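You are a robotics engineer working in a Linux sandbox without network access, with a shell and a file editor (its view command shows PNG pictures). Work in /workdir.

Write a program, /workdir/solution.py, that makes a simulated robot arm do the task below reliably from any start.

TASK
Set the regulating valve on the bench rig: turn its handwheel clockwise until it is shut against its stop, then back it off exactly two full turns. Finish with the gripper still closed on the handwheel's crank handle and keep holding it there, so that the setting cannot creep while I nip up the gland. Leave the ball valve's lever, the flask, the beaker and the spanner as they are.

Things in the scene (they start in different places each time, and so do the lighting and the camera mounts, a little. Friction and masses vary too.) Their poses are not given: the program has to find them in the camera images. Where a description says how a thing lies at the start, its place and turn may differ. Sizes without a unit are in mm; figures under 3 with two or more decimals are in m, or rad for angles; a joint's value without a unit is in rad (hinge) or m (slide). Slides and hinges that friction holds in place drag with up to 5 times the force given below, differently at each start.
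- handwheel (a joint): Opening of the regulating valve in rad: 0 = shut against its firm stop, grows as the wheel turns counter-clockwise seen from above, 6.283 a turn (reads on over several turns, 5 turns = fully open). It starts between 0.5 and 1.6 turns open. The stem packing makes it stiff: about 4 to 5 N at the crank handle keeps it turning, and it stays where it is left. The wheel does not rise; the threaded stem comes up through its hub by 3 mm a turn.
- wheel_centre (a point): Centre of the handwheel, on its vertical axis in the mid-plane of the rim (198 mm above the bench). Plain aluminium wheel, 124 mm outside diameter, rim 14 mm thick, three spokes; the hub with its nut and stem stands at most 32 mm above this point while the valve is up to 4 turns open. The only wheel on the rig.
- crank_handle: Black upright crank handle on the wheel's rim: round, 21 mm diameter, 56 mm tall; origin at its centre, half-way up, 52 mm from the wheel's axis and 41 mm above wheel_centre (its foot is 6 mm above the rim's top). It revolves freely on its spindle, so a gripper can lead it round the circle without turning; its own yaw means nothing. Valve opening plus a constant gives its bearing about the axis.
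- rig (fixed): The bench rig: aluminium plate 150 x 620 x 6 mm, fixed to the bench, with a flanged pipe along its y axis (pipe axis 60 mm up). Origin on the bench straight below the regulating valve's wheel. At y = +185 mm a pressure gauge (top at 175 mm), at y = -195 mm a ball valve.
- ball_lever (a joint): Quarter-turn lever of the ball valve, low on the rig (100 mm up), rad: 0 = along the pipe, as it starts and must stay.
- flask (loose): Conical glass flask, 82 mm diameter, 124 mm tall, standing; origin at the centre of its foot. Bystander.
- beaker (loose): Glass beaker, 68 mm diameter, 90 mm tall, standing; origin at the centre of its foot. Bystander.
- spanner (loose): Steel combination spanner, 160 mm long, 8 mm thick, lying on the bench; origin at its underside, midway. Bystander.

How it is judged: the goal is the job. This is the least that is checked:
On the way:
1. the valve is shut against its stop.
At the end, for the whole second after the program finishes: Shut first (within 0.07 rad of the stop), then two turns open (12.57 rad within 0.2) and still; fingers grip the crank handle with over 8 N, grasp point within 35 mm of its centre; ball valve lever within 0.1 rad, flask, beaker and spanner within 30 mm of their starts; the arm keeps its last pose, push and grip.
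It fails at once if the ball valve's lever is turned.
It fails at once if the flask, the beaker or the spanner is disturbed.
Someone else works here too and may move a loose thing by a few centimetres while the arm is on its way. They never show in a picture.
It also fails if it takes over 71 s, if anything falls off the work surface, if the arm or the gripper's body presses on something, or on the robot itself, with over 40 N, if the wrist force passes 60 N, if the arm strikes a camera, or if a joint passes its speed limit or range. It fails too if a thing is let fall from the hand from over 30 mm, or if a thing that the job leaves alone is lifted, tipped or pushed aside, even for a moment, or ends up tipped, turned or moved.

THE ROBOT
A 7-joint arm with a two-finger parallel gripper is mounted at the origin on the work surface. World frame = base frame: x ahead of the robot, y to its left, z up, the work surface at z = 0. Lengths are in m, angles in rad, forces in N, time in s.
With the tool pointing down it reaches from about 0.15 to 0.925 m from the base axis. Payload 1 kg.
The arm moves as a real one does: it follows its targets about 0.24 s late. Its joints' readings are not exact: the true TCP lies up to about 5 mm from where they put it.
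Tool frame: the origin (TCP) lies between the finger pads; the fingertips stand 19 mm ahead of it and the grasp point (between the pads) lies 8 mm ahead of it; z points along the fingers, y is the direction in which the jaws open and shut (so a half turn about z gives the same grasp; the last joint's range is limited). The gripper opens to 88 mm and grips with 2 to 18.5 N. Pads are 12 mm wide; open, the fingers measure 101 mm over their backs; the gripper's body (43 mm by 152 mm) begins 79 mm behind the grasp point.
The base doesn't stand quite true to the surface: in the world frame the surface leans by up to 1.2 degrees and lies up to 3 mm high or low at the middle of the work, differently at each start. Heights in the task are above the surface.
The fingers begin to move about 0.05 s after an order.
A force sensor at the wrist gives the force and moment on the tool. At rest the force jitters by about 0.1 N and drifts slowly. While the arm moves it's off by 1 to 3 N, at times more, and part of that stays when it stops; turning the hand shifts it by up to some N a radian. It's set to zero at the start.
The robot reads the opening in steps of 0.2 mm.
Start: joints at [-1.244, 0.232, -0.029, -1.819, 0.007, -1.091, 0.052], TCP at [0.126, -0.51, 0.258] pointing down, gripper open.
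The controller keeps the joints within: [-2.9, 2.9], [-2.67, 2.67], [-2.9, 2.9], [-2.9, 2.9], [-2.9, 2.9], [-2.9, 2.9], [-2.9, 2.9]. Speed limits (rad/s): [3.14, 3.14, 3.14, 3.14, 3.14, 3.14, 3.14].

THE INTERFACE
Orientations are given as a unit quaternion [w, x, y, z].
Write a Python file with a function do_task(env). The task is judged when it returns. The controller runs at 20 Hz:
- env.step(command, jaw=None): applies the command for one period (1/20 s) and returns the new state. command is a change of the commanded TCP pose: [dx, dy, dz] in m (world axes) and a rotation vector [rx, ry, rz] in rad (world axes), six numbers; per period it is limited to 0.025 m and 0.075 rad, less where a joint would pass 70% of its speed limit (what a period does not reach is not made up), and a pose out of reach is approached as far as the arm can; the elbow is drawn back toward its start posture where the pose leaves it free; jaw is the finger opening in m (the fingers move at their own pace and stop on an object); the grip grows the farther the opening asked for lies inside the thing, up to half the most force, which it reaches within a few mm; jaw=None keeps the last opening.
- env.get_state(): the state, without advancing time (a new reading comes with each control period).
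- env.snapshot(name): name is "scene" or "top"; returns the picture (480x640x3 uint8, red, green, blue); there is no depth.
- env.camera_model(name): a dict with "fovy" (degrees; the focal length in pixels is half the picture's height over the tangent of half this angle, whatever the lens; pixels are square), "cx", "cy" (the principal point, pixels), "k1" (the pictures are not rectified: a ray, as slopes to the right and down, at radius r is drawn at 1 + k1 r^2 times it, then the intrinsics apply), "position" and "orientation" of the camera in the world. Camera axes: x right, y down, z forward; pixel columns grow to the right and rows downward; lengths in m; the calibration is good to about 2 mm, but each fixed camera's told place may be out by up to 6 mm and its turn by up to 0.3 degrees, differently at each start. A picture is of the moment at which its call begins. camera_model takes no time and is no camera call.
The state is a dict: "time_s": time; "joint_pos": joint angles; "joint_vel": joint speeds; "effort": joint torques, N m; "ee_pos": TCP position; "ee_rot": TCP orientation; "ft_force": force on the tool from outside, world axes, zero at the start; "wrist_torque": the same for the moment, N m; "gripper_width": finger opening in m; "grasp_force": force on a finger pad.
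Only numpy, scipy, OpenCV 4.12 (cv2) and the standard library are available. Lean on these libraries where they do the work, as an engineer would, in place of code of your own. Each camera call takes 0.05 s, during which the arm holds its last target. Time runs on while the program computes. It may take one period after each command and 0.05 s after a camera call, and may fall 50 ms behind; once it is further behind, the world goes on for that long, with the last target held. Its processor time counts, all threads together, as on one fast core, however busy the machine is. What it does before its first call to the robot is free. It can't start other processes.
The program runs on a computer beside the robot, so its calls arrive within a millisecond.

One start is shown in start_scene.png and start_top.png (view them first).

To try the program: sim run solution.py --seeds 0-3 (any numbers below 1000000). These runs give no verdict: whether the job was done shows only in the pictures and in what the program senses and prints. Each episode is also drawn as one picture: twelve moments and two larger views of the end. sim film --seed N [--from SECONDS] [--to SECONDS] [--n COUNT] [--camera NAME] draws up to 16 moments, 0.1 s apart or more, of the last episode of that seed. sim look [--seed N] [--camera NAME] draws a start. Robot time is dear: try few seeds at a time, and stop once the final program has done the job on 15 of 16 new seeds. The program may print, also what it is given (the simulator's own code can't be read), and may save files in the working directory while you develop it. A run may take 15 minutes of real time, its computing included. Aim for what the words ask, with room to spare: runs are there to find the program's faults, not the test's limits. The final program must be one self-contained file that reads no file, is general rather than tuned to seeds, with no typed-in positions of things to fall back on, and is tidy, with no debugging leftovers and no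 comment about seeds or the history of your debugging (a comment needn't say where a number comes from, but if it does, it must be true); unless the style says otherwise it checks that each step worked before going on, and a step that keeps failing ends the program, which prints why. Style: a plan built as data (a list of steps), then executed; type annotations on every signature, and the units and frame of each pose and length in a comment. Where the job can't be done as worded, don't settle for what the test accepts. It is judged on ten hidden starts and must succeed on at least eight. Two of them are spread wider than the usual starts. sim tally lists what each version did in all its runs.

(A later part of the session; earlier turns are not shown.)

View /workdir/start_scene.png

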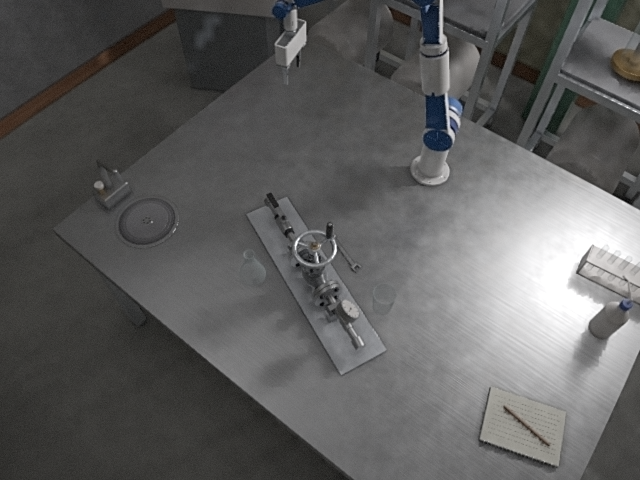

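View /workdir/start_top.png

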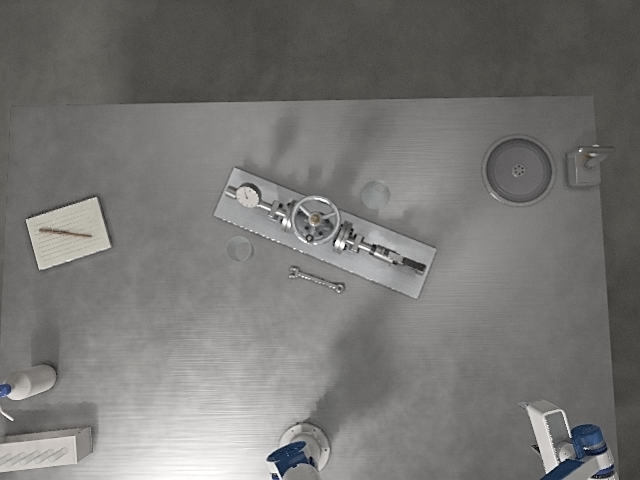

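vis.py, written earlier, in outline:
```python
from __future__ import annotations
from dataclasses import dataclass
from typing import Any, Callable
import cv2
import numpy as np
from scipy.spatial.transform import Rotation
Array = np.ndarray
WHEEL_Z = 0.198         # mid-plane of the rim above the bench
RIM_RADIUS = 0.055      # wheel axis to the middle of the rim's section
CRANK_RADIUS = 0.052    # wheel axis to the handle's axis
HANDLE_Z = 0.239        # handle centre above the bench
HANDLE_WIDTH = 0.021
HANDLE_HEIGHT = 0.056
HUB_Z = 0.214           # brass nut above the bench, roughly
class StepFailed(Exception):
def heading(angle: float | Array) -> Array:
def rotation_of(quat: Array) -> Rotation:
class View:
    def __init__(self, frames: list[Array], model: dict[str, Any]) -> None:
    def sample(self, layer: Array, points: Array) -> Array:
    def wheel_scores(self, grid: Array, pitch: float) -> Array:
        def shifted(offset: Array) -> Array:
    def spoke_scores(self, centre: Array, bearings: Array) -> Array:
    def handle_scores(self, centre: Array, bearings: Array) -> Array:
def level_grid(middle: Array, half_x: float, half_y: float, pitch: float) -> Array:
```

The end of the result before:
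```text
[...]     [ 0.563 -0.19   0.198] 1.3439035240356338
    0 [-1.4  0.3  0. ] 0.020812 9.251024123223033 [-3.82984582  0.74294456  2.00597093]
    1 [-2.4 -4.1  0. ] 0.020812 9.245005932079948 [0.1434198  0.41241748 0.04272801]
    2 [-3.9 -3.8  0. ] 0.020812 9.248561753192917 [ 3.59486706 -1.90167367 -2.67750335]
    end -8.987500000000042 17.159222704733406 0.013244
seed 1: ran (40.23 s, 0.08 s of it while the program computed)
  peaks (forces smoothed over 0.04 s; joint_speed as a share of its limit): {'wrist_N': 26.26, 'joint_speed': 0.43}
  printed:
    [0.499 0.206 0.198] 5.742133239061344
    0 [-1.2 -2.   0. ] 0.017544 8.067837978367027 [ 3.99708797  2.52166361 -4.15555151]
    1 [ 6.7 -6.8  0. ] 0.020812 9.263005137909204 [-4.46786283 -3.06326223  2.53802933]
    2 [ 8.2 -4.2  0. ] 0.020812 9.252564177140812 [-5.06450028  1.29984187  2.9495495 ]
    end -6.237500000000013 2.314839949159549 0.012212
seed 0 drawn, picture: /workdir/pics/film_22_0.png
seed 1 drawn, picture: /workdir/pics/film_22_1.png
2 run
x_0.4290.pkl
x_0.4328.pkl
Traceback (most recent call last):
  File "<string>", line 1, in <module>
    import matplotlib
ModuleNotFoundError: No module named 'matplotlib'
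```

```bash
cd /workdir; cat > sh.py <<'E'
import pickle,sys,numpy as np
from vis import *
np.set_printoptions(precision=1,suppress=True,linewidth=200,floatmode='fixed',sign=' ')
L=pickle.load(open(sys.argv[1],'rb'));t0,t1,k=map(float,sys.argv[2:5])
for l in [l for l in L if t0<=l['time_s']<=t1][::int(k)]:
    Rm=rotation_of(l['ee_rot']).as_matrix();A=np.array([heading(l['yaw']),heading(l['yaw']+np.pi/2),[0,0,1]])
    print(f"{l['time_s']:.2f} {l['tag']:5} yaw{l['yaw']:.2f} q7 {l['joint_pos'][6]:.2f} p",l['ee_pos']*1e3,'e',A@(l['cmd']-l['ee_pos'])*1e3,'F',A@l['ft_force'],'M',A@l['wrist_torque']*10,f"w{l['gripper_width']*1e3:.1f} g{l['grasp_force']:.1f} tilt",Rm[:2,2]*1e3, l.get('c',np.zeros(2))[:2]*1e3)
E
python3 sh.py logs/x_0.4290.pkl 5 22 3; python3 sh.py logs/x_0.4290.pkl 22 50 10
```

View /workdir/pics/film_22_0.png

```text
5.03 go    yaw1.30 q7 -1.36 p [ 552.8 -156.4  327.7] e [ 14.2 -10.8  -1.5] F [-7.5  1.3 -0.3] M [ 0.6  2.6  0.7] w60.0 g0.0 tilt [ 0.7 -0.5] [ 0.0  0.0]
5.18 go    yaw1.33 q7 -1.40 p [ 562.4 -148.6  327.2] e [ 9.2 -7.7 -1.2] F [-8.1  1.6 -0.4] M [ 0.6  2.7  0.8] w60.0 g0.0 tilt [ 0.6  0.4] [ 0.0  0.0]
5.33 go    yaw1.34 q7 -1.43 p [ 568.7 -144.2  326.9] e [ 5.9 -4.6 -0.9] F [-7.5  1.7 -0.3] M [ 0.5  2.6  0.8] w60.0 g0.0 tilt [ 0.2  0.3] [ 0.0  0.0]
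5.48 go    yaw1.34 q7 -1.44 p [ 572.5 -141.6  326.8] e [ 2.8 -1.6 -0.8] F [-7.7  1.6 -0.1] M [ 0.5  2.7  0.8] w60.0 g0.0 tilt [-0.0 -0.5] [ 0.0  0.0]
5.63 go    yaw1.34 q7 -1.45 p [ 574.0 -140.5  326.7] e [ 1.3 -0.4 -0.7] F [-7.5  1.9 -0.0] M [ 0.6  2.6  0.7] w60.0 g0.0 tilt [-0.1 -0.3] [ 0.0  0.0]
5.78 go    yaw1.34 q7 -1.46 p [ 574.5 -140.1  326.7] e [ 0.8 -0.1 -0.7] F [-7.7  1.5 -0.1] M [ 0.5  2.6  0.6] w60.0 g0.0 tilt [-0.0 -0.2] [ 0.0  0.0]
5.93 down  yaw1.34 q7 -1.46 p [ 574.6 -140.0  326.7] e [ 0.6  0.1 -1.1] F [-7.2  1.5 -0.3] M [ 0.5  2.6  0.7] w60.0 g0.0 tilt [-0.0 -0.1] [ 0.0  0.0]
6.08 down  yaw1.34 q7 -1.47 p [ 574.5 -139.9  326.3] e [ 0.6 -0.1 -5.5] F [-7.3  1.6 -0.3] M [ 0.5  2.6  0.7] w60.0 g0.0 tilt [-0.7 -0.0] [ 0.0  0.0]
6.23 down  yaw1.34 q7 -1.47 p [ 575.6 -140.0  324.2] e [  0.5   1.1 -12.6] F [-7.8  1.7  0.2] M [ 0.4  2.7  0.7] w60.0 g0.0 tilt [ 2.3 -0.4] [ 0.0  0.0]
6.38 down  yaw1.34 q7 -1.47 p [ 575.4 -140.0  316.7] e [  0.5   0.8 -17.1] F [-7.6  1.5  0.1] M [ 0.6  2.6  0.8] w60.0 g0.0 tilt [ 1.5 -0.2] [ 0.0  0.0]
6.53 down  yaw1.34 q7 -1.47 p [ 575.0 -139.9  306.0] e [  0.5   0.5 -19.4] F [-8.1  1.9  0.2] M [ 0.5  2.6  0.7] w60.0 g0.0 tilt [ 0.4  0.0] [ 0.0  0.0]
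6.68 down  yaw1.34 q7 -1.48 p [ 574.9 -139.8  293.8] e [  0.4   0.3 -19.7] F [-7.4  0.8  0.2] M [ 0.5  2.5  0.8] w60.0 g0.0 tilt [-0.0  0.1] [ 0.0  0.0]
6.83 down  yaw1.34 q7 -1.48 p [ 574.8 -139.8  281.5] e [  0.4   0.3 -17.6] F [-7.6  1.5  0.2] M [ 0.4  2.6  0.7] w60.0 g0.0 tilt [-0.3  0.2] [ 0.0  0.0]
6.98 down  yaw1.34 q7 -1.48 p [ 574.8 -139.8  270.5] e [  0.4   0.2 -13.1] F [-7.4  1.6  0.1] M [ 0.5  2.6  0.7] w60.0 g0.0 tilt [-0.4  0.2] [ 0.0  0.0]
7.13 down  yaw1.34 q7 -1.48 p [ 574.7 -139.8  262.5] e [ 0.5  0.1 -6.5] F [-7.4  1.9  0.3] M [ 0.6  2.6  0.7] w60.0 g0.0 tilt [-0.5  0.2] [ 0.0  0.0]
7.28 down  yaw1.34 q7 -1.48 p [ 574.8 -139.8  258.6] e [ 0.5  0.2 -2.6] F [-7.3  1.3 -0.1] M [ 0.4  2.5  0.7] w60.0 g0.0 tilt [-0.2  0.1] [ 0.0  0.0]
7.43 down  yaw1.34 q7 -1.48 p [ 574.8 -139.8  257.4] e [ 0.5  0.2 -1.4] F [-7.5  1.4 -0.0] M [ 0.5  2.7  0.7] w60.0 g0.0 tilt [ 0.2 -0.0] [ 0.0  0.0]
7.58 down  yaw1.34 q7 -1.49 p [ 574.5 -139.8  256.8] e [ 0.5 -0.1 -0.8] F [-7.4  1.1 -0.1] M [ 0.5  2.6  0.7] w60.0 g0.0 tilt [-0.3  0.0] [ 0.0  0.0]
7.73 rot   yaw1.34 q7 -1.49 p [ 574.1 -139.7  256.2] e [ 0.5 -0.5 -0.2] F [-7.1  1.4  0.0] M [ 0.5  2.5  0.7] w52.1 g0.0 tilt [-1.3  0.2] [ 0.0  0.0]
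7.88 rot   yaw1.34 q7 -1.49 p [ 574.1 -139.7  256.2] e [ 0.5 -0.5 -0.2] F [-7.5  1.3  0.1] M [ 0.4  2.5  0.8] w50.1 g0.0 tilt [-1.4  0.2] [ 0.0  0.0]
8.03 rot   yaw1.34 q7 -1.49 p [ 574.5 -139.8  256.5] e [ 0.5 -0.1 -0.5] F [-7.6  1.5 -0.1] M [ 0.5  2.5  0.7] w50.1 g0.0 tilt [-0.6  0.1] [ 0.0  0.0]
8.18 rot   yaw1.34 q7 -1.49 p [ 574.7 -139.8  256.6] e [ 0.5  0.1 -0.6] F [-7.4  1.3 -0.0] M [ 0.5  2.6  0.7] w50.1 g0.0 tilt [-0.1  0.0] [ 0.0  0.0]
8.33 close yaw1.34 q7 -1.50 p [ 574.7 -139.8  256.7] e [ 0.5  0.2 -0.7] F [-7.6  1.2 -0.1] M [ 0.5  2.6  0.7] w49.4 g0.0 tilt [-0.0  0.0] [ 0.0  0.0]
8.48 close yaw1.34 q7 -1.50 p [ 574.7 -139.8  256.7] e [ 0.5  0.2 -0.7] F [-7.3  1.4  0.0] M [ 0.5  2.5  0.7] w46.6 g0.0 tilt [ 0.0 -0.0] [ 0.0  0.0]
8.63 close yaw1.34 q7 -1.50 p [ 574.7 -139.8  256.7] e [ 0.5  0.3 -0.7] F [-7.4  1.4 -0.3] M [ 0.5  2.6  0.7] w43.5 g0.0 tilt [ 0.1 -0.0] [ 0.0  0.0]
8.78 close yaw1.34 q7 -1.50 p [ 574.6 -139.8  256.7] e [ 0.5  0.3 -0.7] F [-7.2  1.3 -0.1] M [ 0.5  2.6  0.7] w40.6 g0.0 tilt [ 0.0 -0.0] [ 0.0  0.0]
8.93 close yaw1.34 q7 -1.50 p [ 574.6 -139.8  256.7] e [ 0.5  0.3 -0.7] F [-7.4  1.7 -0.1] M [ 0.5  2.5  0.8] w37.5 g0.0 tilt [ 0.0 -0.0] [ 0.0  0.0]
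9.08 close yaw1.34 q7 -1.50 p [ 574.5 -139.8  256.7] e [ 0.5  0.3 -0.7] F [-7.4  1.7  0.0] M [ 0.5  2.7  0.7] w34.6 g0.0 tilt [-0.0  0.0] [ 0.0  0.0]
9.23 close yaw1.34 q7 -1.51 p [ 574.0 -139.7  256.7] e [ 0.5 -0.0 -0.7] F [-7.3  4.3  0.9] M [ 5.4  2.4  0.6] w31.5 g1.3 tilt [-1.1  0.4] [ 0.0  0.0]
9.38 close yaw1.34 q7 -1.51 p [ 573.4 -139.6  256.7] e [ 0.5  0.5 -0.7] F [-7.0  5.5  0.9] M [ 8.2  2.2  0.6] w28.6 g2.1 tilt [-2.5  0.6] [ 0.0  0.0]
9.53 close yaw1.34 q7 -1.51 p [ 573.4 -139.6  256.6] e [ 0.5  1.8 -0.6] F [-7.3  5.5  1.9] M [ 8.5  2.2  0.6] w25.6 g2.2 tilt [-1.4  0.2] [ 0.0  0.0]
9.68 close yaw1.34 q7 -1.51 p [ 572.9 -139.5  256.6] e [ 0.6  2.6 -0.6] F [-7.5  5.4  3.1] M [ 8.2  2.5  0.6] w22.5 g2.0 tilt [-0.4 -0.0] [ 0.0  0.0]
9.83 close yaw1.34 q7 -1.51 p [ 572.1 -139.3  256.6] e [ 0.6  3.0 -0.6] F [-7.9  2.8  1.4] M [ 3.7  3.0  0.7] w20.8 g9.3 tilt [ 1.6 -0.5] [ 0.0  0.0]
9.98 close yaw1.34 q7 -1.51 p [ 572.0 -139.3  256.7] e [ 0.6  2.9 -0.7] F [-8.2 -1.6 -1.6] M [-3.7  3.7  0.7] w20.8 g9.3 tilt [ 4.2 -1.1] [ 0.0  0.0]
10.13 close yaw1.34 q7 -1.51 p [ 571.6 -139.2  256.7] e [ 0.5  1.3 -0.7] F [-8.3 -3.3 -2.4] M [-6.1  3.8  0.8] w20.8 g9.3 tilt [ 4.3 -1.0] [ 0.0  0.0]
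10.28 close yaw1.34 q7 -1.51 p [ 570.8 -139.0  256.7] e [ 0.5 -0.8 -0.7] F [-8.2 -3.1 -2.6] M [-6.3  4.0  0.8] w20.8 g9.3 tilt [ 2.1 -0.5] [ 0.0  0.0]
10.43 close yaw1.34 q7 -1.51 p [ 570.3 -138.9  256.7] e [ 0.5 -2.5 -0.7] F [-8.4 -2.6 -3.2] M [-5.8  3.9  0.8] w20.8 g9.2 tilt [ 0.3 -0.1] [ 0.0  0.0]
10.58 close yaw1.34 q7 -1.51 p [ 570.5 -138.9  256.7] e [ 0.5 -3.1 -0.7] F [-7.9  1.8 -0.6] M [ 1.5  3.3  0.8] w20.8 g9.2 tilt [-3.2  0.7] [ 0.0  0.0]
10.73 open  yaw1.34 q7 -1.52 p [ 570.7 -139.0  256.6] e [ 0.5 -2.5 -0.6] F [-7.7  5.8  1.7] M [ 8.3  2.7  0.6] w20.8 g9.3 tilt [-5.0  1.1] [ 0.0  0.0]
10.88 open  yaw1.34 q7 -1.52 p [ 573.7 -139.1  257.2] e [ 0.0  0.4 -1.2] F [-7.4  1.7  0.4] M [ 0.5  2.6  0.7] w41.1 g0.0 tilt [ 1.0  0.1] [ 0.0  0.0]
11.03 open  yaw1.34 q7 -1.52 p [ 573.6 -139.3  256.9] e [ 0.2  0.3 -0.9] F [-7.6  1.6 -0.0] M [ 0.5  2.6  0.7] w49.5 g0.0 tilt [ 0.4  0.1] [ 0.0  0.0]
11.18 rot   yaw1.33 q7 -1.52 p [ 573.4 -139.4  256.7] e [ 0.4  0.2 -0.7] F [-7.4  1.5 -0.3] M [ 0.5  2.6  0.8] w50.1 g0.0 tilt [ 0.1  0.1] [ 0.0  0.0]
11.33 rot   yaw1.25 q7 -1.51 p [ 573.4 -139.4  256.7] e [ 0.4  0.2 -0.7] F [-7.8  1.3 -0.3] M [ 0.4  2.7  0.8] w50.1 g0.0 tilt [ 0.0  0.1] [ 0.0  0.0]
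11.48 rot   yaw1.12 q7 -1.46 p [ 573.4 -139.5  256.7] e [ 0.4  0.3 -0.7] F [-7.5  0.3 -0.7] M [ 0.1  2.7  0.7] w50.1 g0.0 tilt [ 0.1  0.1] [ 0.0  0.0]
11.63 rot   yaw0.96 q7 -1.36 p [ 573.4 -139.5  256.7] e [ 0.3  0.4 -0.7] F [-7.9 -0.8  0.8] M [-0.2  2.6  0.7] w50.1 g0.0 tilt [ 0.3  0.1] [ 0.0  0.0]
11.78 rot   yaw0.76 q7 -1.23 p [ 573.5 -139.5  256.7] e [ 0.2  0.5 -0.7] F [-7.1 -2.3  0.0] M [-0.6  2.5  0.7] w50.1 g0.0 tilt [ 0.5  0.1] [ 0.0  0.0]
11.93 rot   yaw0.56 q7 -1.06 p [ 573.6 -139.5  256.7] e [-0.0  0.6 -0.7] F [-6.1 -3.2  0.0] M [-0.8  2.2  0.6] w50.1 g0.0 tilt [ 0.9  0.0] [ 0.0  0.0]
12.08 rot   yaw0.35 q7 -0.88 p [ 573.6 -139.5  256.7] e [-0.1  0.6 -0.7] F [-5.7 -2.8 -0.1] M [-1.0  2.1  0.6] w50.1 g0.0 tilt [ 0.9  0.0] [ 0.0  0.0]
12.23 rot   yaw0.16 q7 -0.69 p [ 573.6 -139.5  256.7] e [-0.3  0.5 -0.7] F [-5.3 -2.9  0.3] M [-1.1  1.9  0.5] w50.1 g0.0 tilt [ 0.8 -0.0] [ 0.0  0.0]
12.38 rot   yaw-0.01 q7 -0.50 p [ 573.6 -139.5  256.7] e [-0.3  0.5 -0.7] F [-5.0 -2.8 -0.3] M [-1.2  1.6  0.4] w50.1 g0.0 tilt [ 0.8 -0.1] [ 0.0  0.0]
12.53 rot   yaw-0.13 q7 -0.33 p [ 573.6 -139.5  256.7] e [-0.4  0.4 -0.7] F [-4.4 -2.0  0.3] M [-1.1  1.4  0.3] w50.1 g0.0 tilt [ 0.7 -0.1] [ 0.0  0.0]
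12.68 rot   yaw-0.21 q7 -0.19 p [ 573.6 -139.5  256.7] e [-0.4  0.4 -0.7] F [-4.0 -3.2 -0.2] M [-1.1  1.4  0.3] w50.1 g0.0 tilt [ 0.7 -0.2] [ 0.0  0.0]
12.83 rot   yaw-0.23 q7 -0.10 p [ 573.6 -139.5  256.7] e [-0.4  0.4 -0.7] F [-3.8 -2.6  0.3] M [-0.9  1.2  0.2] w50.1 g0.0 tilt [ 0.7 -0.3] [ 0.0  0.0]
12.98 rot   yaw-0.23 q7 -0.05 p [ 573.6 -139.6  256.7] e [-0.4  0.5 -0.7] F [-3.5 -2.5  0.2] M [-0.8  1.2  0.2] w50.1 g0.0 tilt [ 0.6 -0.4] [ 0.0  0.0]
13.13 rot   yaw-0.23 q7 -0.03 p [ 574.0 -139.6  256.3] e [-0.9  0.5 -0.3] F [-3.6 -2.2  0.2] M [-0.8  1.2  0.3] w50.1 g0.0 tilt [-0.2 -0.8] [ 0.0  0.0]
13.28 rot   yaw-0.23 q7 -0.02 p [ 574.1 -139.4  256.6] e [-0.9  0.2 -0.6] F [-3.6 -2.6 -0.1] M [-0.8  1.3  0.3] w50.1 g0.0 tilt [ 0.1 -0.4] [ 0.0  0.0]
13.43 close yaw-0.23 q7 -0.01 p [ 573.6 -139.5  256.7] e [-0.4  0.4 -0.7] F [-4.0 -2.2  0.1] M [-0.8  1.3  0.3] w49.4 g0.0 tilt [-0.2 -0.1] [ 0.0  0.0]
13.58 close yaw-0.23 q7 -0.01 p [ 573.3 -139.6  256.7] e [-0.2  0.6 -0.7] F [-3.8 -2.2  0.1] M [-0.9  1.3  0.3] w46.6 g0.0 tilt [-0.4  0.1] [ 0.0  0.0]
13.73 close yaw-0.23 q7 -0.01 p [ 573.3 -139.6  256.7] e [-0.1  0.6 -0.7] F [-3.6 -2.2  0.1] M [-0.9  1.3  0.3] w43.5 g0.0 tilt [-0.3  0.1] [ 0.0  0.0]
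13.88 close yaw-0.23 q7 -0.00 p [ 573.3 -139.5  256.7] e [-0.2  0.5 -0.7] F [-3.6 -2.3 -0.3] M [-0.9  1.3  0.3] w40.6 g0.0 tilt [-0.1  0.0] [ 0.0  0.0]
14.03 close yaw-0.23 q7 -0.00 p [ 573.3 -139.5  256.7] e [-0.2  0.5 -0.7] F [-3.8 -2.1  0.1] M [-0.8  1.3  0.3] w37.5 g0.0 tilt [-0.1  0.0] [ 0.0  0.0]
14.18 close yaw-0.23 q7 0.00 p [ 573.4 -139.4  256.7] e [-0.2  0.5 -0.7] F [-3.6 -2.3  0.0] M [-0.8  1.3  0.3] w34.6 g0.0 tilt [-0.1  0.0] [ 0.0  0.0]
14.33 close yaw-0.23 q7 0.00 p [ 573.4 -139.4  256.7] e [-0.2  0.5 -0.7] F [-3.7 -2.2 -0.0] M [-0.8  1.2  0.3] w31.5 g0.0 tilt [-0.0 -0.0] [ 0.0  0.0]
14.48 close yaw-0.23 q7 0.01 p [ 573.4 -139.4  256.7] e [-0.2  0.4 -0.7] F [-3.8 -2.3 -0.1] M [-0.8  1.3  0.3] w28.6 g0.0 tilt [-0.0 -0.0] [ 0.0  0.0]
14.63 close yaw-0.23 q7 0.01 p [ 573.4 -139.4  256.7] e [-0.2  0.5 -0.7] F [-3.7 -2.6 -0.1] M [-1.0  1.3  0.3] w25.5 g0.1 tilt [-0.0 -0.0] [ 0.0  0.0]
14.78 close yaw-0.23 q7 0.01 p [ 573.1 -140.8  256.7] e [-0.2  1.7 -0.7] F [-3.4 -3.9 -0.4] M [-3.8  0.7  0.3] w22.5 g0.9 tilt [-0.0 -1.4] [ 0.0  0.0]
14.93 close yaw-0.23 q7 0.01 p [ 572.9 -141.5  256.7] e [-0.2  1.7 -0.7] F [-3.0 -5.1 -0.7] M [-5.3  0.4  0.3] w20.8 g9.2 tilt [-0.1 -1.6] [ 0.0  0.0]
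15.08 close yaw-0.23 q7 0.01 p [ 572.9 -141.5  256.7] e [-0.2  0.8 -0.7] F [-3.2 -5.2 -0.7] M [-6.0  0.2  0.2] w20.8 g9.2 tilt [-0.0 -1.2] [ 0.0  0.0]
15.23 close yaw-0.23 q7 0.01 p [ 572.9 -141.5  256.7] e [-0.2 -0.1 -0.7] F [-2.9 -5.7 -0.7] M [-5.9  0.4  0.3] w20.8 g9.2 tilt [ 0.0 -0.6] [ 0.0  0.0]
15.38 close yaw-0.23 q7 0.01 p [ 572.9 -141.5  256.7] e [-0.2 -0.9 -0.7] F [-3.5 -4.9 -0.6] M [-5.0  0.9  0.3] w20.8 g9.2 tilt [ 0.1  0.1] [ 0.0  0.0]
15.53 close yaw-0.23 q7 0.01 p [ 572.9 -141.5  256.7] e [-0.2 -1.6 -0.7] F [-3.6 -4.0 -0.4] M [-3.6  1.1  0.3] w20.8 g9.2 tilt [ 0.1  0.8] [ 0.0  0.0]
15.68 close yaw-0.23 q7 0.01 p [ 572.9 -141.6  256.7] e [-0.2 -2.0 -0.7] F [-3.3 -2.7 -0.1] M [-1.6  1.4  0.2] w20.8 g9.2 tilt [ 0.0  1.5] [ 0.0  0.0]
15.83 open  yaw-0.23 q7 0.01 p [ 572.9 -141.6  256.7] e [-0.2 -2.0 -0.7] F [-3.8 -1.4  0.2] M [ 0.6  1.8  0.3] w20.8 g9.2 tilt [ 0.1  1.9] [ 0.0  0.0]
15.98 open  yaw-0.23 q7 0.01 p [ 572.5 -143.1  256.8] e [-0.2 -0.4 -0.8] F [-3.5 -1.8 -0.2] M [-0.7  1.2  0.3] w41.1 g0.0 tilt [-0.2  0.5] [ 0.0  0.0]
16.13 open  yaw-0.23 q7 0.02 p [ 572.4 -143.7  256.7] e [-0.2  0.2 -0.7] F [-3.7 -2.1 -0.1] M [-0.8  1.2  0.3] w49.5 g0.0 tilt [-0.1  0.2] [ 0.0  0.0]
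16.28 rot   yaw-0.21 q7 0.02 p [ 572.3 -143.9  256.7] e [-0.2  0.4 -0.7] F [-3.8 -2.0 -0.3] M [-0.7  1.3  0.2] w50.1 g0.0 tilt [-0.1  0.1] [ 0.0  0.0]
16.43 rot   yaw-0.13 q7 0.00 p [ 572.3 -144.0  256.7] e [-0.1  0.5 -0.7] F [-4.0 -2.4  0.0] M [-0.7  1.3  0.2] w50.1 g0.0 tilt [-0.1 -0.0] [ 0.0  0.0]
16.58 rot   yaw-0.01 q7 -0.04 p [ 572.3 -143.9  256.7] e [-0.1  0.5 -0.7] F [-4.2 -1.5 -0.2] M [-0.6  1.4  0.3] w50.1 g0.0 tilt [-0.1 -0.0] [ 0.0  0.0]
16.73 rot   yaw0.16 q7 -0.14 p [ 572.3 -144.0  256.7] e [ 0.0  0.5 -0.7] F [-4.3 -0.6  0.2] M [-0.4  1.6  0.3] w50.1 g0.0 tilt [-0.1 -0.0] [ 0.0  0.0]
16.88 rot   yaw0.35 q7 -0.27 p [ 572.3 -144.0  256.7] e [ 0.1  0.5 -0.7] F [-4.5 -1.2  0.1] M [-0.4  1.8  0.4] w50.1 g0.0 tilt [-0.1  0.0] [ 0.0  0.0]
17.03 rot   yaw0.56 q7 -0.44 p [ 572.3 -144.0  256.7] e [ 0.2  0.4 -0.7] F [-5.8 -0.1  0.8] M [ 0.0  1.9  0.4] w50.1 g0.0 tilt [-0.1  0.1] [ 0.0  0.0]
17.18 rot   yaw0.76 q7 -0.62 p [ 572.3 -144.0  256.7] e [ 0.3  0.4 -0.7] F [-6.1  1.0 -0.2] M [ 0.2  2.1  0.5] w50.1 g0.0 tilt [-0.1  0.1] [ 0.0  0.0]
17.33 rot   yaw0.96 q7 -0.81 p [ 572.3 -144.0  256.7] e [ 0.4  0.3 -0.7] F [-6.4  1.1 -0.5] M [ 0.4  2.3  0.5] w50.1 g0.0 tilt [-0.1  0.1] [ 0.0  0.0]
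17.48 rot   yaw1.12 q7 -1.00 p [ 572.3 -144.0  256.7] e [ 0.4  0.2 -0.7] F [-6.3  1.4 -0.9] M [ 0.5  2.5  0.6] w50.1 g0.0 tilt [-0.1  0.1] [ 0.0  0.0]
17.63 rot   yaw1.25 q7 -1.17 p [ 572.3 -144.0  256.7] e [ 0.5  0.2 -0.7] F [-6.2  2.1 -0.6] M [ 0.7  2.5  0.7] w50.1 g0.0 tilt [ 0.0  0.1] [ 0.0  0.0]
17.78 rot   yaw1.33 q7 -1.31 p [ 572.3 -144.0  256.7] e [ 0.5  0.2 -0.7] F [-7.2  2.2  0.1] M [ 0.8  2.5  0.7] w50.1 g0.0 tilt [ 0.1  0.1] [ 0.0  0.0]
17.93 rot   yaw1.34 q7 -1.41 p [ 572.3 -144.0  256.7] e [ 0.5  0.2 -0.7] F [-7.0  1.8  0.4] M [ 0.5  2.5  0.7] w50.1 g0.0 tilt [ 0.1  0.1] [ 0.0  0.0]
18.08 rot   yaw1.34 q7 -1.46 p [ 572.3 -143.9  256.7] e [ 0.4  0.2 -0.7] F [-7.2  1.4 -0.2] M [ 0.6  2.5  0.7] w50.1 g0.0 tilt [ 0.1  0.1] [ 0.0  0.0]
18.23 rot   yaw1.34 q7 -1.48 p [ 571.9 -143.8  256.7] e [ 0.4 -0.3 -0.7] F [-7.9  1.7 -0.2] M [ 0.5  2.7  0.8] w50.1 g0.0 tilt [-0.2  0.3] [ 0.0  0.0]
18.38 rot   yaw1.34 q7 -1.49 p [ 571.5 -144.0  257.0] e [ 0.7 -0.6 -1.0] F [-7.1  1.3  0.1] M [ 0.6  2.7  0.7] w50.1 g0.0 tilt [-0.0 -0.1] [ 0.0  0.0]
18.53 close yaw1.34 q7 -1.49 p [ 572.0 -143.9  257.1] e [ 0.5 -0.1 -1.1] F [-7.6  1.4  0.2] M [ 0.5  2.7  0.8] w49.4 g0.0 tilt [ 0.5 -0.2] [ 0.0  0.0]
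18.68 close yaw1.34 q7 -1.49 p [ 572.1 -143.8  256.9] e [ 0.4  0.1 -0.9] F [-7.4  1.7  0.1] M [ 0.4  2.6  0.8] w46.6 g0.0 tilt [ 0.1 -0.1] [ 0.0  0.0]
18.83 close yaw1.34 q7 -1.50 p [ 572.2 -143.9  256.7] e [ 0.4  0.2 -0.7] F [-7.4  1.7  0.1] M [ 0.5  2.7  0.7] w43.5 g0.0 tilt [ 0.0 -0.0] [ 0.0  0.0]
18.98 close yaw1.34 q7 -1.50 p [ 572.1 -143.9  256.7] e [ 0.4  0.2 -0.7] F [-7.6  1.4 -0.2] M [ 0.5  2.7  0.7] w40.6 g0.0 tilt [-0.0 -0.0] [ 0.0  0.0]
19.13 close yaw1.34 q7 -1.50 p [ 572.1 -143.9  256.7] e [ 0.4  0.2 -0.7] F [-7.5  1.3 -0.0] M [ 0.5  2.7  0.7] w37.5 g0.0 tilt [-0.1  0.0] [ 0.0  0.0]
19.28 close yaw1.34 q7 -1.50 p [ 572.0 -143.9  256.7] e [ 0.5  0.3 -0.7] F [-7.6  1.7 -0.0] M [ 0.5  2.6  0.7] w34.6 g0.0 tilt [ 0.0 -0.0] [ 0.0  0.0]
19.43 close yaw1.34 q7 -1.50 p [ 572.0 -143.9  256.7] e [ 0.5  0.3 -0.7] F [-7.4  1.6  0.1] M [ 0.5  2.7  0.7] w31.5 g0.0 tilt [-0.0  0.0] [ 0.0  0.0]
19.58 close yaw1.34 q7 -1.51 p [ 571.9 -143.9  256.7] e [ 0.5  0.3 -0.7] F [-7.4  1.4 -0.1] M [ 0.5  2.6  0.7] w28.6 g0.0 tilt [ 0.1 -0.0] [ 0.0  0.0]
19.73 close yaw1.34 q7 -1.51 p [ 571.8 -143.8  256.7] e [ 0.5  0.2 -0.7] F [-7.4  1.7  0.3] M [ 1.1  2.6  0.7] w25.5 g0.2 tilt [-0.1  0.0] [ 0.0  0.0]
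19.88 close yaw1.34 q7 -1.51 p [ 570.8 -143.7  256.7] e [ 0.6 -0.0 -0.7] F [-7.2  5.7  1.3] M [ 8.2  2.2  0.8] w22.5 g2.1 tilt [-2.3  0.5] [ 0.0  0.0]
20.03 close yaw1.34 q7 -1.51 p [ 570.6 -143.7  256.7] e [ 0.6  1.1 -0.7] F [-7.4  5.4  0.7] M [ 8.2  2.5  0.8] w20.8 g9.3 tilt [-1.8  0.3] [ 0.0  0.0]
20.18 close yaw1.34 q7 -1.51 p [ 570.6 -143.7  256.6] e [ 0.6  2.4 -0.6] F [-7.3  5.3  2.4] M [ 8.0  2.4  0.8] w20.8 g9.3 tilt [-0.6  0.0] [ 0.0  0.0]
20.33 close yaw1.34 q7 -1.51 p [ 570.5 -143.7  256.7] e [ 0.6  3.3 -0.7] F [-7.6  2.3  1.3] M [ 3.0  3.0  0.7] w20.8 g9.3 tilt [ 1.9 -0.6] [ 0.0  0.0]
20.48 close yaw1.34 q7 -1.51 p [ 570.3 -143.6  256.7] e [ 0.6  3.0 -0.7] F [-8.2 -2.7 -2.1] M [-5.6  4.0  0.6] w20.8 g9.3 tilt [ 4.8 -1.2] [ 0.0  0.0]
20.63 close yaw1.34 q7 -1.52 p [ 569.6 -143.4  256.7] e [ 0.6  0.9 -0.7] F [-8.4 -3.1 -2.3] M [-6.0  4.0  0.6] w20.8 g9.3 tilt [ 3.9 -0.9] [ 0.0  0.0]
20.78 close yaw1.34 q7 -1.52 p [ 568.8 -143.3  256.7] e [ 0.6 -1.2 -0.7] F [-8.4 -2.8 -2.4] M [-6.5  4.1  0.6] w20.8 g9.3 tilt [ 1.8 -0.5] [ 0.0  0.0]
20.93 turn  yaw1.34 q7 -1.52 p [ 568.5 -143.2  256.7] e [ 0.6 -2.3 -0.7] F [-8.4 -1.6 -2.7] M [-4.4  4.2  0.7] w20.8 g9.2 tilt [-0.4 -0.1] [ 559.1 -193.9]
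21.08 turn  yaw1.33 q7 -1.52 p [ 568.6 -143.2  256.7] e [ 0.5 -3.0 -0.7] F [-8.2  2.3  0.0] M [ 2.3  3.7  0.8] w20.8 g9.2 tilt [-3.3  0.7] [ 559.1 -193.9]
21.23 turn  yaw1.29 q7 -1.51 p [ 569.0 -143.3  256.6] e [ 0.6 -4.5 -0.6] F [-7.8  5.2  2.4] M [ 8.4  3.4  0.8] w20.8 g9.3 tilt [-4.7  1.1] [ 559.1 -194.0]
21.38 turn  yaw1.23 q7 -1.48 p [ 571.3 -143.9  256.6] e [ 0.7 -5.2 -0.6] F [-8.1  5.6  2.0] M [ 8.5  3.7  0.8] w20.8 g9.3 tilt [-3.3  0.8] [ 559.1 -193.9]
21.53 turn  yaw1.16 q7 -1.44 p [ 574.6 -144.8  256.6] e [ 0.8 -5.6 -0.6] F [-8.4  5.4  2.2] M [ 8.5  4.5  0.8] w20.8 g9.3 tilt [-1.3  0.4] [ 559.1 -193.9]
21.68 turn  yaw1.08 q7 -1.38 p [ 577.7 -146.0  256.6] e [ 0.9 -6.1 -0.6] F [-8.4  4.7  2.0] M [ 8.6  5.1  0.9] w20.8 g9.3 tilt [-1.5  0.5] [ 559.1 -194.0]
21.83 turn  yaw1.01 q7 -1.31 p [ 581.1 -147.5  256.5] e [ 1.0 -6.3 -0.5] F [-8.6  4.1  2.5] M [ 8.5  5.7  0.8] w20.8 g9.3 tilt [-1.6  0.5] [ 559.1 -194.0]
21.98 turn  yaw0.93 q7 -1.25 p [ 584.4 -149.4  256.5] e [ 1.0 -6.3 -0.5] F [-9.6  4.3  2.3] M [ 8.4  6.3  0.7] w20.8 g9.3 tilt [-1.8  0.5] [ 559.1 -194.1]
22.03 turn  yaw0.91 q7 -1.22 p [ 585.5 -150.0  256.5] e [ 1.0 -6.4 -0.5] F [-9.3  4.2  2.7] M [ 8.4  6.5  0.8] w20.8 g9.3 tilt [-1.9  0.6] [ 559.0 -194.1]
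22.53 turn  yaw0.66 q7 -1.00 p [ 595.2 -158.1  256.3] e [ 0.8 -6.6 -0.3] F [-9.8  3.0  2.3] M [ 8.1  8.2  0.8] w20.8 g9.3 tilt [-2.5  1.0] [ 558.7 -194.6]
23.03 turn  yaw0.41 q7 -0.77 p [ 602.4 -168.2  256.2] e [ 0.4 -7.2 -0.2] F [-10.5   2.4   2.4] M [ 7.5  9.8  0.6] w20.8 g9.3 tilt [-3.0  1.9] [ 557.9 -195.2]
23.53 turn  yaw0.16 q7 -0.55 p [ 606.8 -179.5  256.0] e [-0.1 -8.2  0.0] F [-9.5  2.1  1.7] M [  6.9  10.3   0.7] w20.8 g9.3 tilt [-2.8  3.1] [ 556.6 -195.7]
24.03 turn  yaw-0.09 q7 -0.33 p [ 608.3 -189.8  255.9] e [ -0.4 -11.0   0.1] F [-9.5  1.0  1.7] M [  6.2  10.9   0.6] w20.8 g9.3 tilt [-2.4  4.3] [ 555.0 -195.9]
24.53 turn  yaw-0.34 q7 -0.11 p [ 607.4 -200.7  255.8] e [ -0.5 -13.6   0.2] F [-5.5  1.1  0.4] M [ 6.3  5.8  0.5] w20.8 g9.2 tilt [ 0.6  5.5] [ 553.4 -195.7]
25.03 turn  yaw-0.59 q7 0.11 p [ 603.8 -212.0  255.7] e [  0.1 -15.0   0.3] F [-2.8  2.2 -4.2] M [ 6.4  2.9  0.4] w20.8 g9.2 tilt [ 3.8  5.2] [ 552.4 -195.4]
25.53 turn  yaw-0.84 q7 0.34 p [ 597.1 -222.8  255.6] e [  0.5 -15.4   0.4] F [-2.0  2.4 -1.3] M [ 6.4  2.5  0.3] w20.8 g9.2 tilt [ 5.0  3.9] [ 551.4 -194.6]
26.03 turn  yaw-1.09 q7 0.57 p [ 586.7 -232.3  255.5] e [  1.1 -14.4   0.5] F [ 0.4  3.4 -2.5] M [ 6.8 -0.6  0.2] w20.8 g9.3 tilt [ 6.2  1.5] [ 550.6 -193.7]
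26.53 turn  yaw-1.34 q7 0.80 p [ 574.1 -238.5  255.5] e [  1.9 -13.2   0.5] F [ 0.3  4.6 -3.6] M [ 6.5 -0.6  0.2] w20.8 g9.3 tilt [ 5.8  0.2] [ 550.0 -192.7]
27.03 turn  yaw-1.59 q7 1.04 p [ 560.6 -241.0  255.6] e [  2.3 -12.0   0.4] F [-0.5  5.1 -2.5] M [ 6.3  1.9  0.2] w20.8 g9.3 tilt [ 5.5  0.4] [ 549.7 -191.1]
27.53 turn  yaw-1.84 q7 1.28 p [ 547.2 -239.7  255.7] e [  2.3 -11.2   0.3] F [-1.1  6.3 -3.0] M [ 6.1  2.0  0.1] w20.8 g9.3 tilt [ 5.7  0.0] [ 549.8 -188.8]
28.03 turn  yaw-2.09 q7 1.53 p [ 534.7 -234.8  255.8] e [  2.3 -10.5   0.2] F [-1.7  7.1 -3.0] M [ 6.2  2.2  0.2] w20.8 g9.3 tilt [ 5.6 -0.9] [ 550.5 -186.6]
28.53 turn  yaw-2.34 q7 1.79 p [ 524.1 -227.0  256.0] e [  2.3 -10.0   0.0] F [-1.8  7.9 -3.6] M [ 6.5  2.8  0.2] w20.8 g9.3 tilt [ 5.4 -1.8] [ 551.7 -184.4]
29.03 turn  yaw-2.59 q7 2.06 p [ 516.1 -216.8  256.2] e [ 2.2 -9.7 -0.2] F [-3.1  8.4 -3.7] M [ 6.8  3.5  0.2] w20.8 g9.3 tilt [ 5.4 -2.6] [ 553.6 -182.6]
29.53 spin  yaw-2.52 q7 2.20 p [ 512.4 -209.2  256.3] e [ 2.1 -4.1 -0.3] F [-2.6  8.8 -4.9] M [ 7.6  3.7  0.2] w20.8 g9.3 tilt [ 5.4 -3.6] [ 0.0  0.0]
30.03 spin  yaw-2.07 q7 1.93 p [ 511.9 -208.5  256.2] e [ 0.5 -3.9 -0.2] F [ 1.1  7.6 -3.3] M [ 5.7  0.3  0.2] w20.8 g9.3 tilt [ 4.4 -2.4] [ 0.0  0.0]
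30.53 spin  yaw-1.43 q7 1.39 p [ 510.7 -208.0  256.1] e [-1.2 -2.3 -0.1] F [ 1.1  1.0 -0.0] M [-1.4  0.7 -0.1] w20.8 g9.3 tilt [ 1.9 -0.7] [ 0.0  0.0]
31.03 spin  yaw-0.72 q7 0.73 p [ 509.1 -208.3  256.1] e [-1.4  0.4 -0.1] F [-4.1 -2.9  0.8] M [-3.2  6.2 -0.2] w20.8 g9.2 tilt [-0.7  0.1] [ 0.0  0.0]
31.53 spin  yaw-0.08 q7 0.07 p [ 508.1 -209.6  256.1] e [ 0.1  2.5 -0.1] F [-7.8 -1.8  2.4] M [-0.3  9.5  0.1] w20.8 g9.3 tilt [-2.0 -0.5] [ 0.0  0.0]
32.03 spin  yaw0.37 q7 -0.47 p [ 507.9 -210.9  256.1] e [ 1.8  3.4 -0.1] F [-9.2 -1.7  0.8] M [ 0.0  8.6  0.2] w20.8 g9.3 tilt [-1.9 -1.5] [ 0.0  0.0]
32.53 spin  yaw0.50 q7 -0.75 p [ 508.1 -211.5  256.1] e [ 2.3  3.8 -0.1] F [-9.7 -4.3 -1.1] M [-3.6  8.7  0.3] w20.8 g9.3 tilt [-0.9 -2.7] [ 0.0  0.0]
33.03 turn  yaw0.45 q7 -0.79 p [ 507.4 -209.6  256.2] e [ 1.6  4.4 -0.2] F [-9.4 -5.7 -2.8] M [-5.7  7.9  0.4] w20.8 g9.3 tilt [-0.4 -1.8] [ 553.8 -182.4]
33.53 turn  yaw0.20 q7 -0.61 p [ 505.1 -201.2  256.3] e [-1.5  8.6 -0.3] F [-6.6 -7.1 -2.4] M [-6.7  4.2  0.3] w20.8 g9.3 tilt [ 1.0 -1.4] [ 552.9 -182.8]
34.03 turn  yaw-0.05 q7 -0.35 p [ 504.3 -187.5  256.4] e [-3.7  7.2 -0.4] F [-1.0 -7.3 -4.2] M [-7.0 -4.0  0.3] w20.8 g9.3 tilt [ 4.7 -1.3] [ 552.9 -182.8]
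34.53 turn  yaw-0.30 q7 -0.09 p [ 506.5 -175.2  256.7] e [-4.5  6.7 -0.7] F [ 4.9 -7.0 -9.3] M [ -7.2 -13.2   0.1] w20.8 g9.3 tilt [ 8.2 -2.9] [ 553.9 -182.9]
35.03 turn  yaw-0.55 q7 0.18 p [ 510.8 -165.0  256.7] e [-3.8  7.8 -0.7] F [ 7.3 -6.2 -8.3] M [ -6.7 -15.0  -0.1] w20.8 g9.2 tilt [ 8.3 -5.0] [ 555.9 -183.6]
35.53 turn  yaw-0.80 q7 0.45 p [ 517.5 -155.7  256.8] e [-3.8  8.6 -0.8] F [ 6.0 -6.1 -4.7] M [ -6.9 -11.5  -0.1] w20.8 g9.2 tilt [ 4.7 -5.0] [ 557.1 -184.3]
36.03 turn  yaw-1.05 q7 0.71 p [ 526.4 -147.5  256.8] e [-4.2  8.6 -0.8] F [ 5.1 -5.0 -2.5] M [-6.9 -9.9 -0.1] w20.8 g9.2 tilt [ 2.2 -4.7] [ 557.5 -184.7]
36.53 turn  yaw-1.30 q7 0.97 p [ 536.9 -141.5  256.8] e [-4.8  8.4 -0.8] F [ 6.1 -3.2 -1.6] M [-6.8 -9.8 -0.2] w20.8 g9.2 tilt [ 0.1 -4.4] [ 557.6 -184.7]
37.03 turn  yaw-1.55 q7 1.22 p [ 548.7 -137.8  256.8] e [-5.2  7.9 -0.8] F [ 6.4 -2.7 -0.8] M [ -6.8 -10.0  -0.2] w20.8 g9.3 tilt [-1.5 -3.9] [ 557.5 -184.5]
37.53 turn  yaw-1.80 q7 1.47 p [ 561.2 -137.0  256.7] e [-5.2  7.3 -0.7] F [ 6.3 -2.0  0.2] M [ -6.4 -10.3  -0.0] w20.8 g9.3 tilt [-2.8 -3.1] [ 557.5 -184.2]
38.03 turn  yaw-2.05 q7 1.71 p [ 573.4 -138.9  256.6] e [-4.9  6.7 -0.6] F [ 5.9 -1.5  1.2] M [ -6.1 -10.8   0.0] w20.8 g9.3 tilt [-4.0 -2.1] [ 557.6 -183.7]
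38.53 turn  yaw-2.30 q7 1.95 p [ 584.8 -143.5  256.5] e [-4.3  6.5 -0.5] F [ 5.8  0.0  2.2] M [ -5.6 -11.1   0.0] w20.8 g9.3 tilt [-4.8 -0.8] [ 557.8 -183.4]
39.03 turn  yaw-2.55 q7 2.18 p [ 594.5 -150.1  256.4] e [-3.3  7.1 -0.4] F [ 6.4  1.8  1.8] M [ -4.4 -13.1   0.1] w20.8 g9.3 tilt [-6.2 -0.3] [ 558.0 -183.1]
39.53 spin  yaw-2.53 q7 2.33 p [ 600.7 -156.5  256.2] e [-1.5  2.3 -0.2] F [ 5.0  0.5  3.9] M [-7.0 -9.8  0.1] w20.8 g9.3 tilt [-5.4  1.3] [ 0.0  0.0]
40.03 spin  yaw-2.11 q7 2.09 p [ 601.6 -157.5  256.2] e [-0.9  1.4 -0.2] F [ 4.1 -3.1  2.5] M [-11.0  -6.9  -0.1] w20.8 g9.3 tilt [-6.6  1.1] [ 0.0  0.0]
40.53 spin  yaw-1.48 q7 1.59 p [ 601.3 -158.0  256.2] e [-0.3  2.1 -0.2] F [ 0.7 -5.7  3.7] M [-14.1   0.5  -0.2] w20.8 g9.3 tilt [-7.3  0.8] [ 0.0  0.0]
41.03 spin  yaw-0.77 q7 0.95 p [ 600.5 -159.5  256.1] e [ 0.6  3.3 -0.1] F [-7.1 -8.2  3.8] M [-13.3  10.7  -0.3] w20.8 g9.3 tilt [-8.2 -0.3] [ 0.0  0.0]
41.53 spin  yaw-0.12 q7 0.29 p [ 599.7 -161.2  256.0] e [ 3.1  4.0 -0.0] F [-13.7  -5.3   4.7] M [-6.2 19.5 -0.0] w20.8 g9.3 tilt [-9.1 -1.6] [ 0.0  0.0]
42.03 spin  yaw0.36 q7 -0.26 p [ 599.6 -162.5  256.0] e [ 5.2  3.4 -0.0] F [-16.5  -1.0   3.7] M [  0.9  21.1   0.3] w20.8 g9.3 tilt [-8.9 -2.7] [ 0.0  0.0]
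42.53 spin  yaw0.51 q7 -0.57 p [ 599.7 -163.2  256.1] e [ 5.9  3.2 -0.1] F [-15.6  -1.8   3.3] M [-1.1 17.9  0.4] w20.8 g9.3 tilt [-7.9 -3.7] [ 0.0  0.0]
43.03 turn  yaw0.49 q7 -0.63 p [ 599.7 -163.3  256.1] e [ 5.7  2.1 -0.1] F [-13.5  -3.9   0.1] M [-4.3 14.9  0.4] w20.8 g9.3 tilt [-6.2 -4.0] [ 557.8 -183.2]
43.53 turn  yaw0.24 q7 -0.51 p [ 601.7 -166.4  256.0] e [ 2.8 -6.6 -0.0] F [-14.2  -0.3   2.6] M [  3.1  16.8   0.6] w20.8 g9.3 tilt [-7.8  1.5] [ 555.5 -184.4]
44.03 turn  yaw-0.01 q7 -0.31 p [ 605.4 -174.6  255.9] e [  0.0 -10.9   0.1] F [-8.9 -0.0  0.8] M [ 4.3  9.2  0.5] w20.8 g9.2 tilt [-3.0  5.7] [ 553.4 -185.0]
44.53 turn  yaw-0.26 q7 -0.10 p [ 607.6 -183.3  255.8] e [ -0.9 -15.8   0.2] F [-2.5  3.0 -2.4] M [ 7.4  0.2  0.5] w20.8 g9.2 tilt [ 3.0  8.7] [ 552.4 -185.0]
45.03 turn  yaw-0.51 q7 0.11 p [ 608.1 -193.8  255.8] e [ -0.4 -19.4   0.2] F [ 3.8  5.9 -5.9] M [11.8 -9.9  0.4] w20.8 g9.2 tilt [ 10.5   8.9] [ 552.8 -185.1]
45.53 turn  yaw-0.76 q7 0.33 p [ 603.9 -208.0  255.6] e [  0.9 -18.2   0.4] F [ 7.5  6.5 -9.6] M [ 13.6 -14.8   0.3] w20.6 g9.2 tilt [ 13.3   5.5] [ 554.2 -185.9]
46.03 turn  yaw-1.01 q7 0.54 p [ 594.9 -223.0  255.4] e [  0.6 -14.3   0.6] F [ 6.4  5.4 -8.5] M [ 10.1 -11.4   0.2] w20.6 g9.2 tilt [ 10.6   1.7] [ 555.5 -187.1]
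46.53 turn  yaw-1.26 q7 0.77 p [ 587.0 -229.0  255.4] e [  2.9 -17.1   0.6] F [ 4.3 11.8 -8.7] M [20.2 -7.6  0.5] w20.6 g9.0 tilt [ 14.1   3.1] [ 555.7 -187.5]
47.03 back  yaw-1.24 q7 0.91 p [ 574.7 -221.5  255.5] e [13.2 -6.9  0.5] F [-14.7  -0.1   3.9] M [  0.3  25.1   1.7] w10.0 g7.1 tilt [-0.8 16.4] [ 0.0  0.0]
47.53 back  yaw-1.04 q7 0.78 p [ 580.8 -221.0  255.5] e [ 9.9 -4.6  0.5] F [-8.8  2.0 -0.3] M [  4.9  15.5   0.7] w10.0 g4.5 tilt [-0.9 12.9] [ 0.0  0.0]
48.03 back  yaw-0.84 q7 0.61 p [ 583.3 -220.7  255.3] e [ 8.4  1.7  0.7] F [-15.4  -4.5   5.4] M [-6.8 25.6 -0.6] w10.0 g7.3 tilt [-11.4  10.5] [ 0.0  0.0]
```

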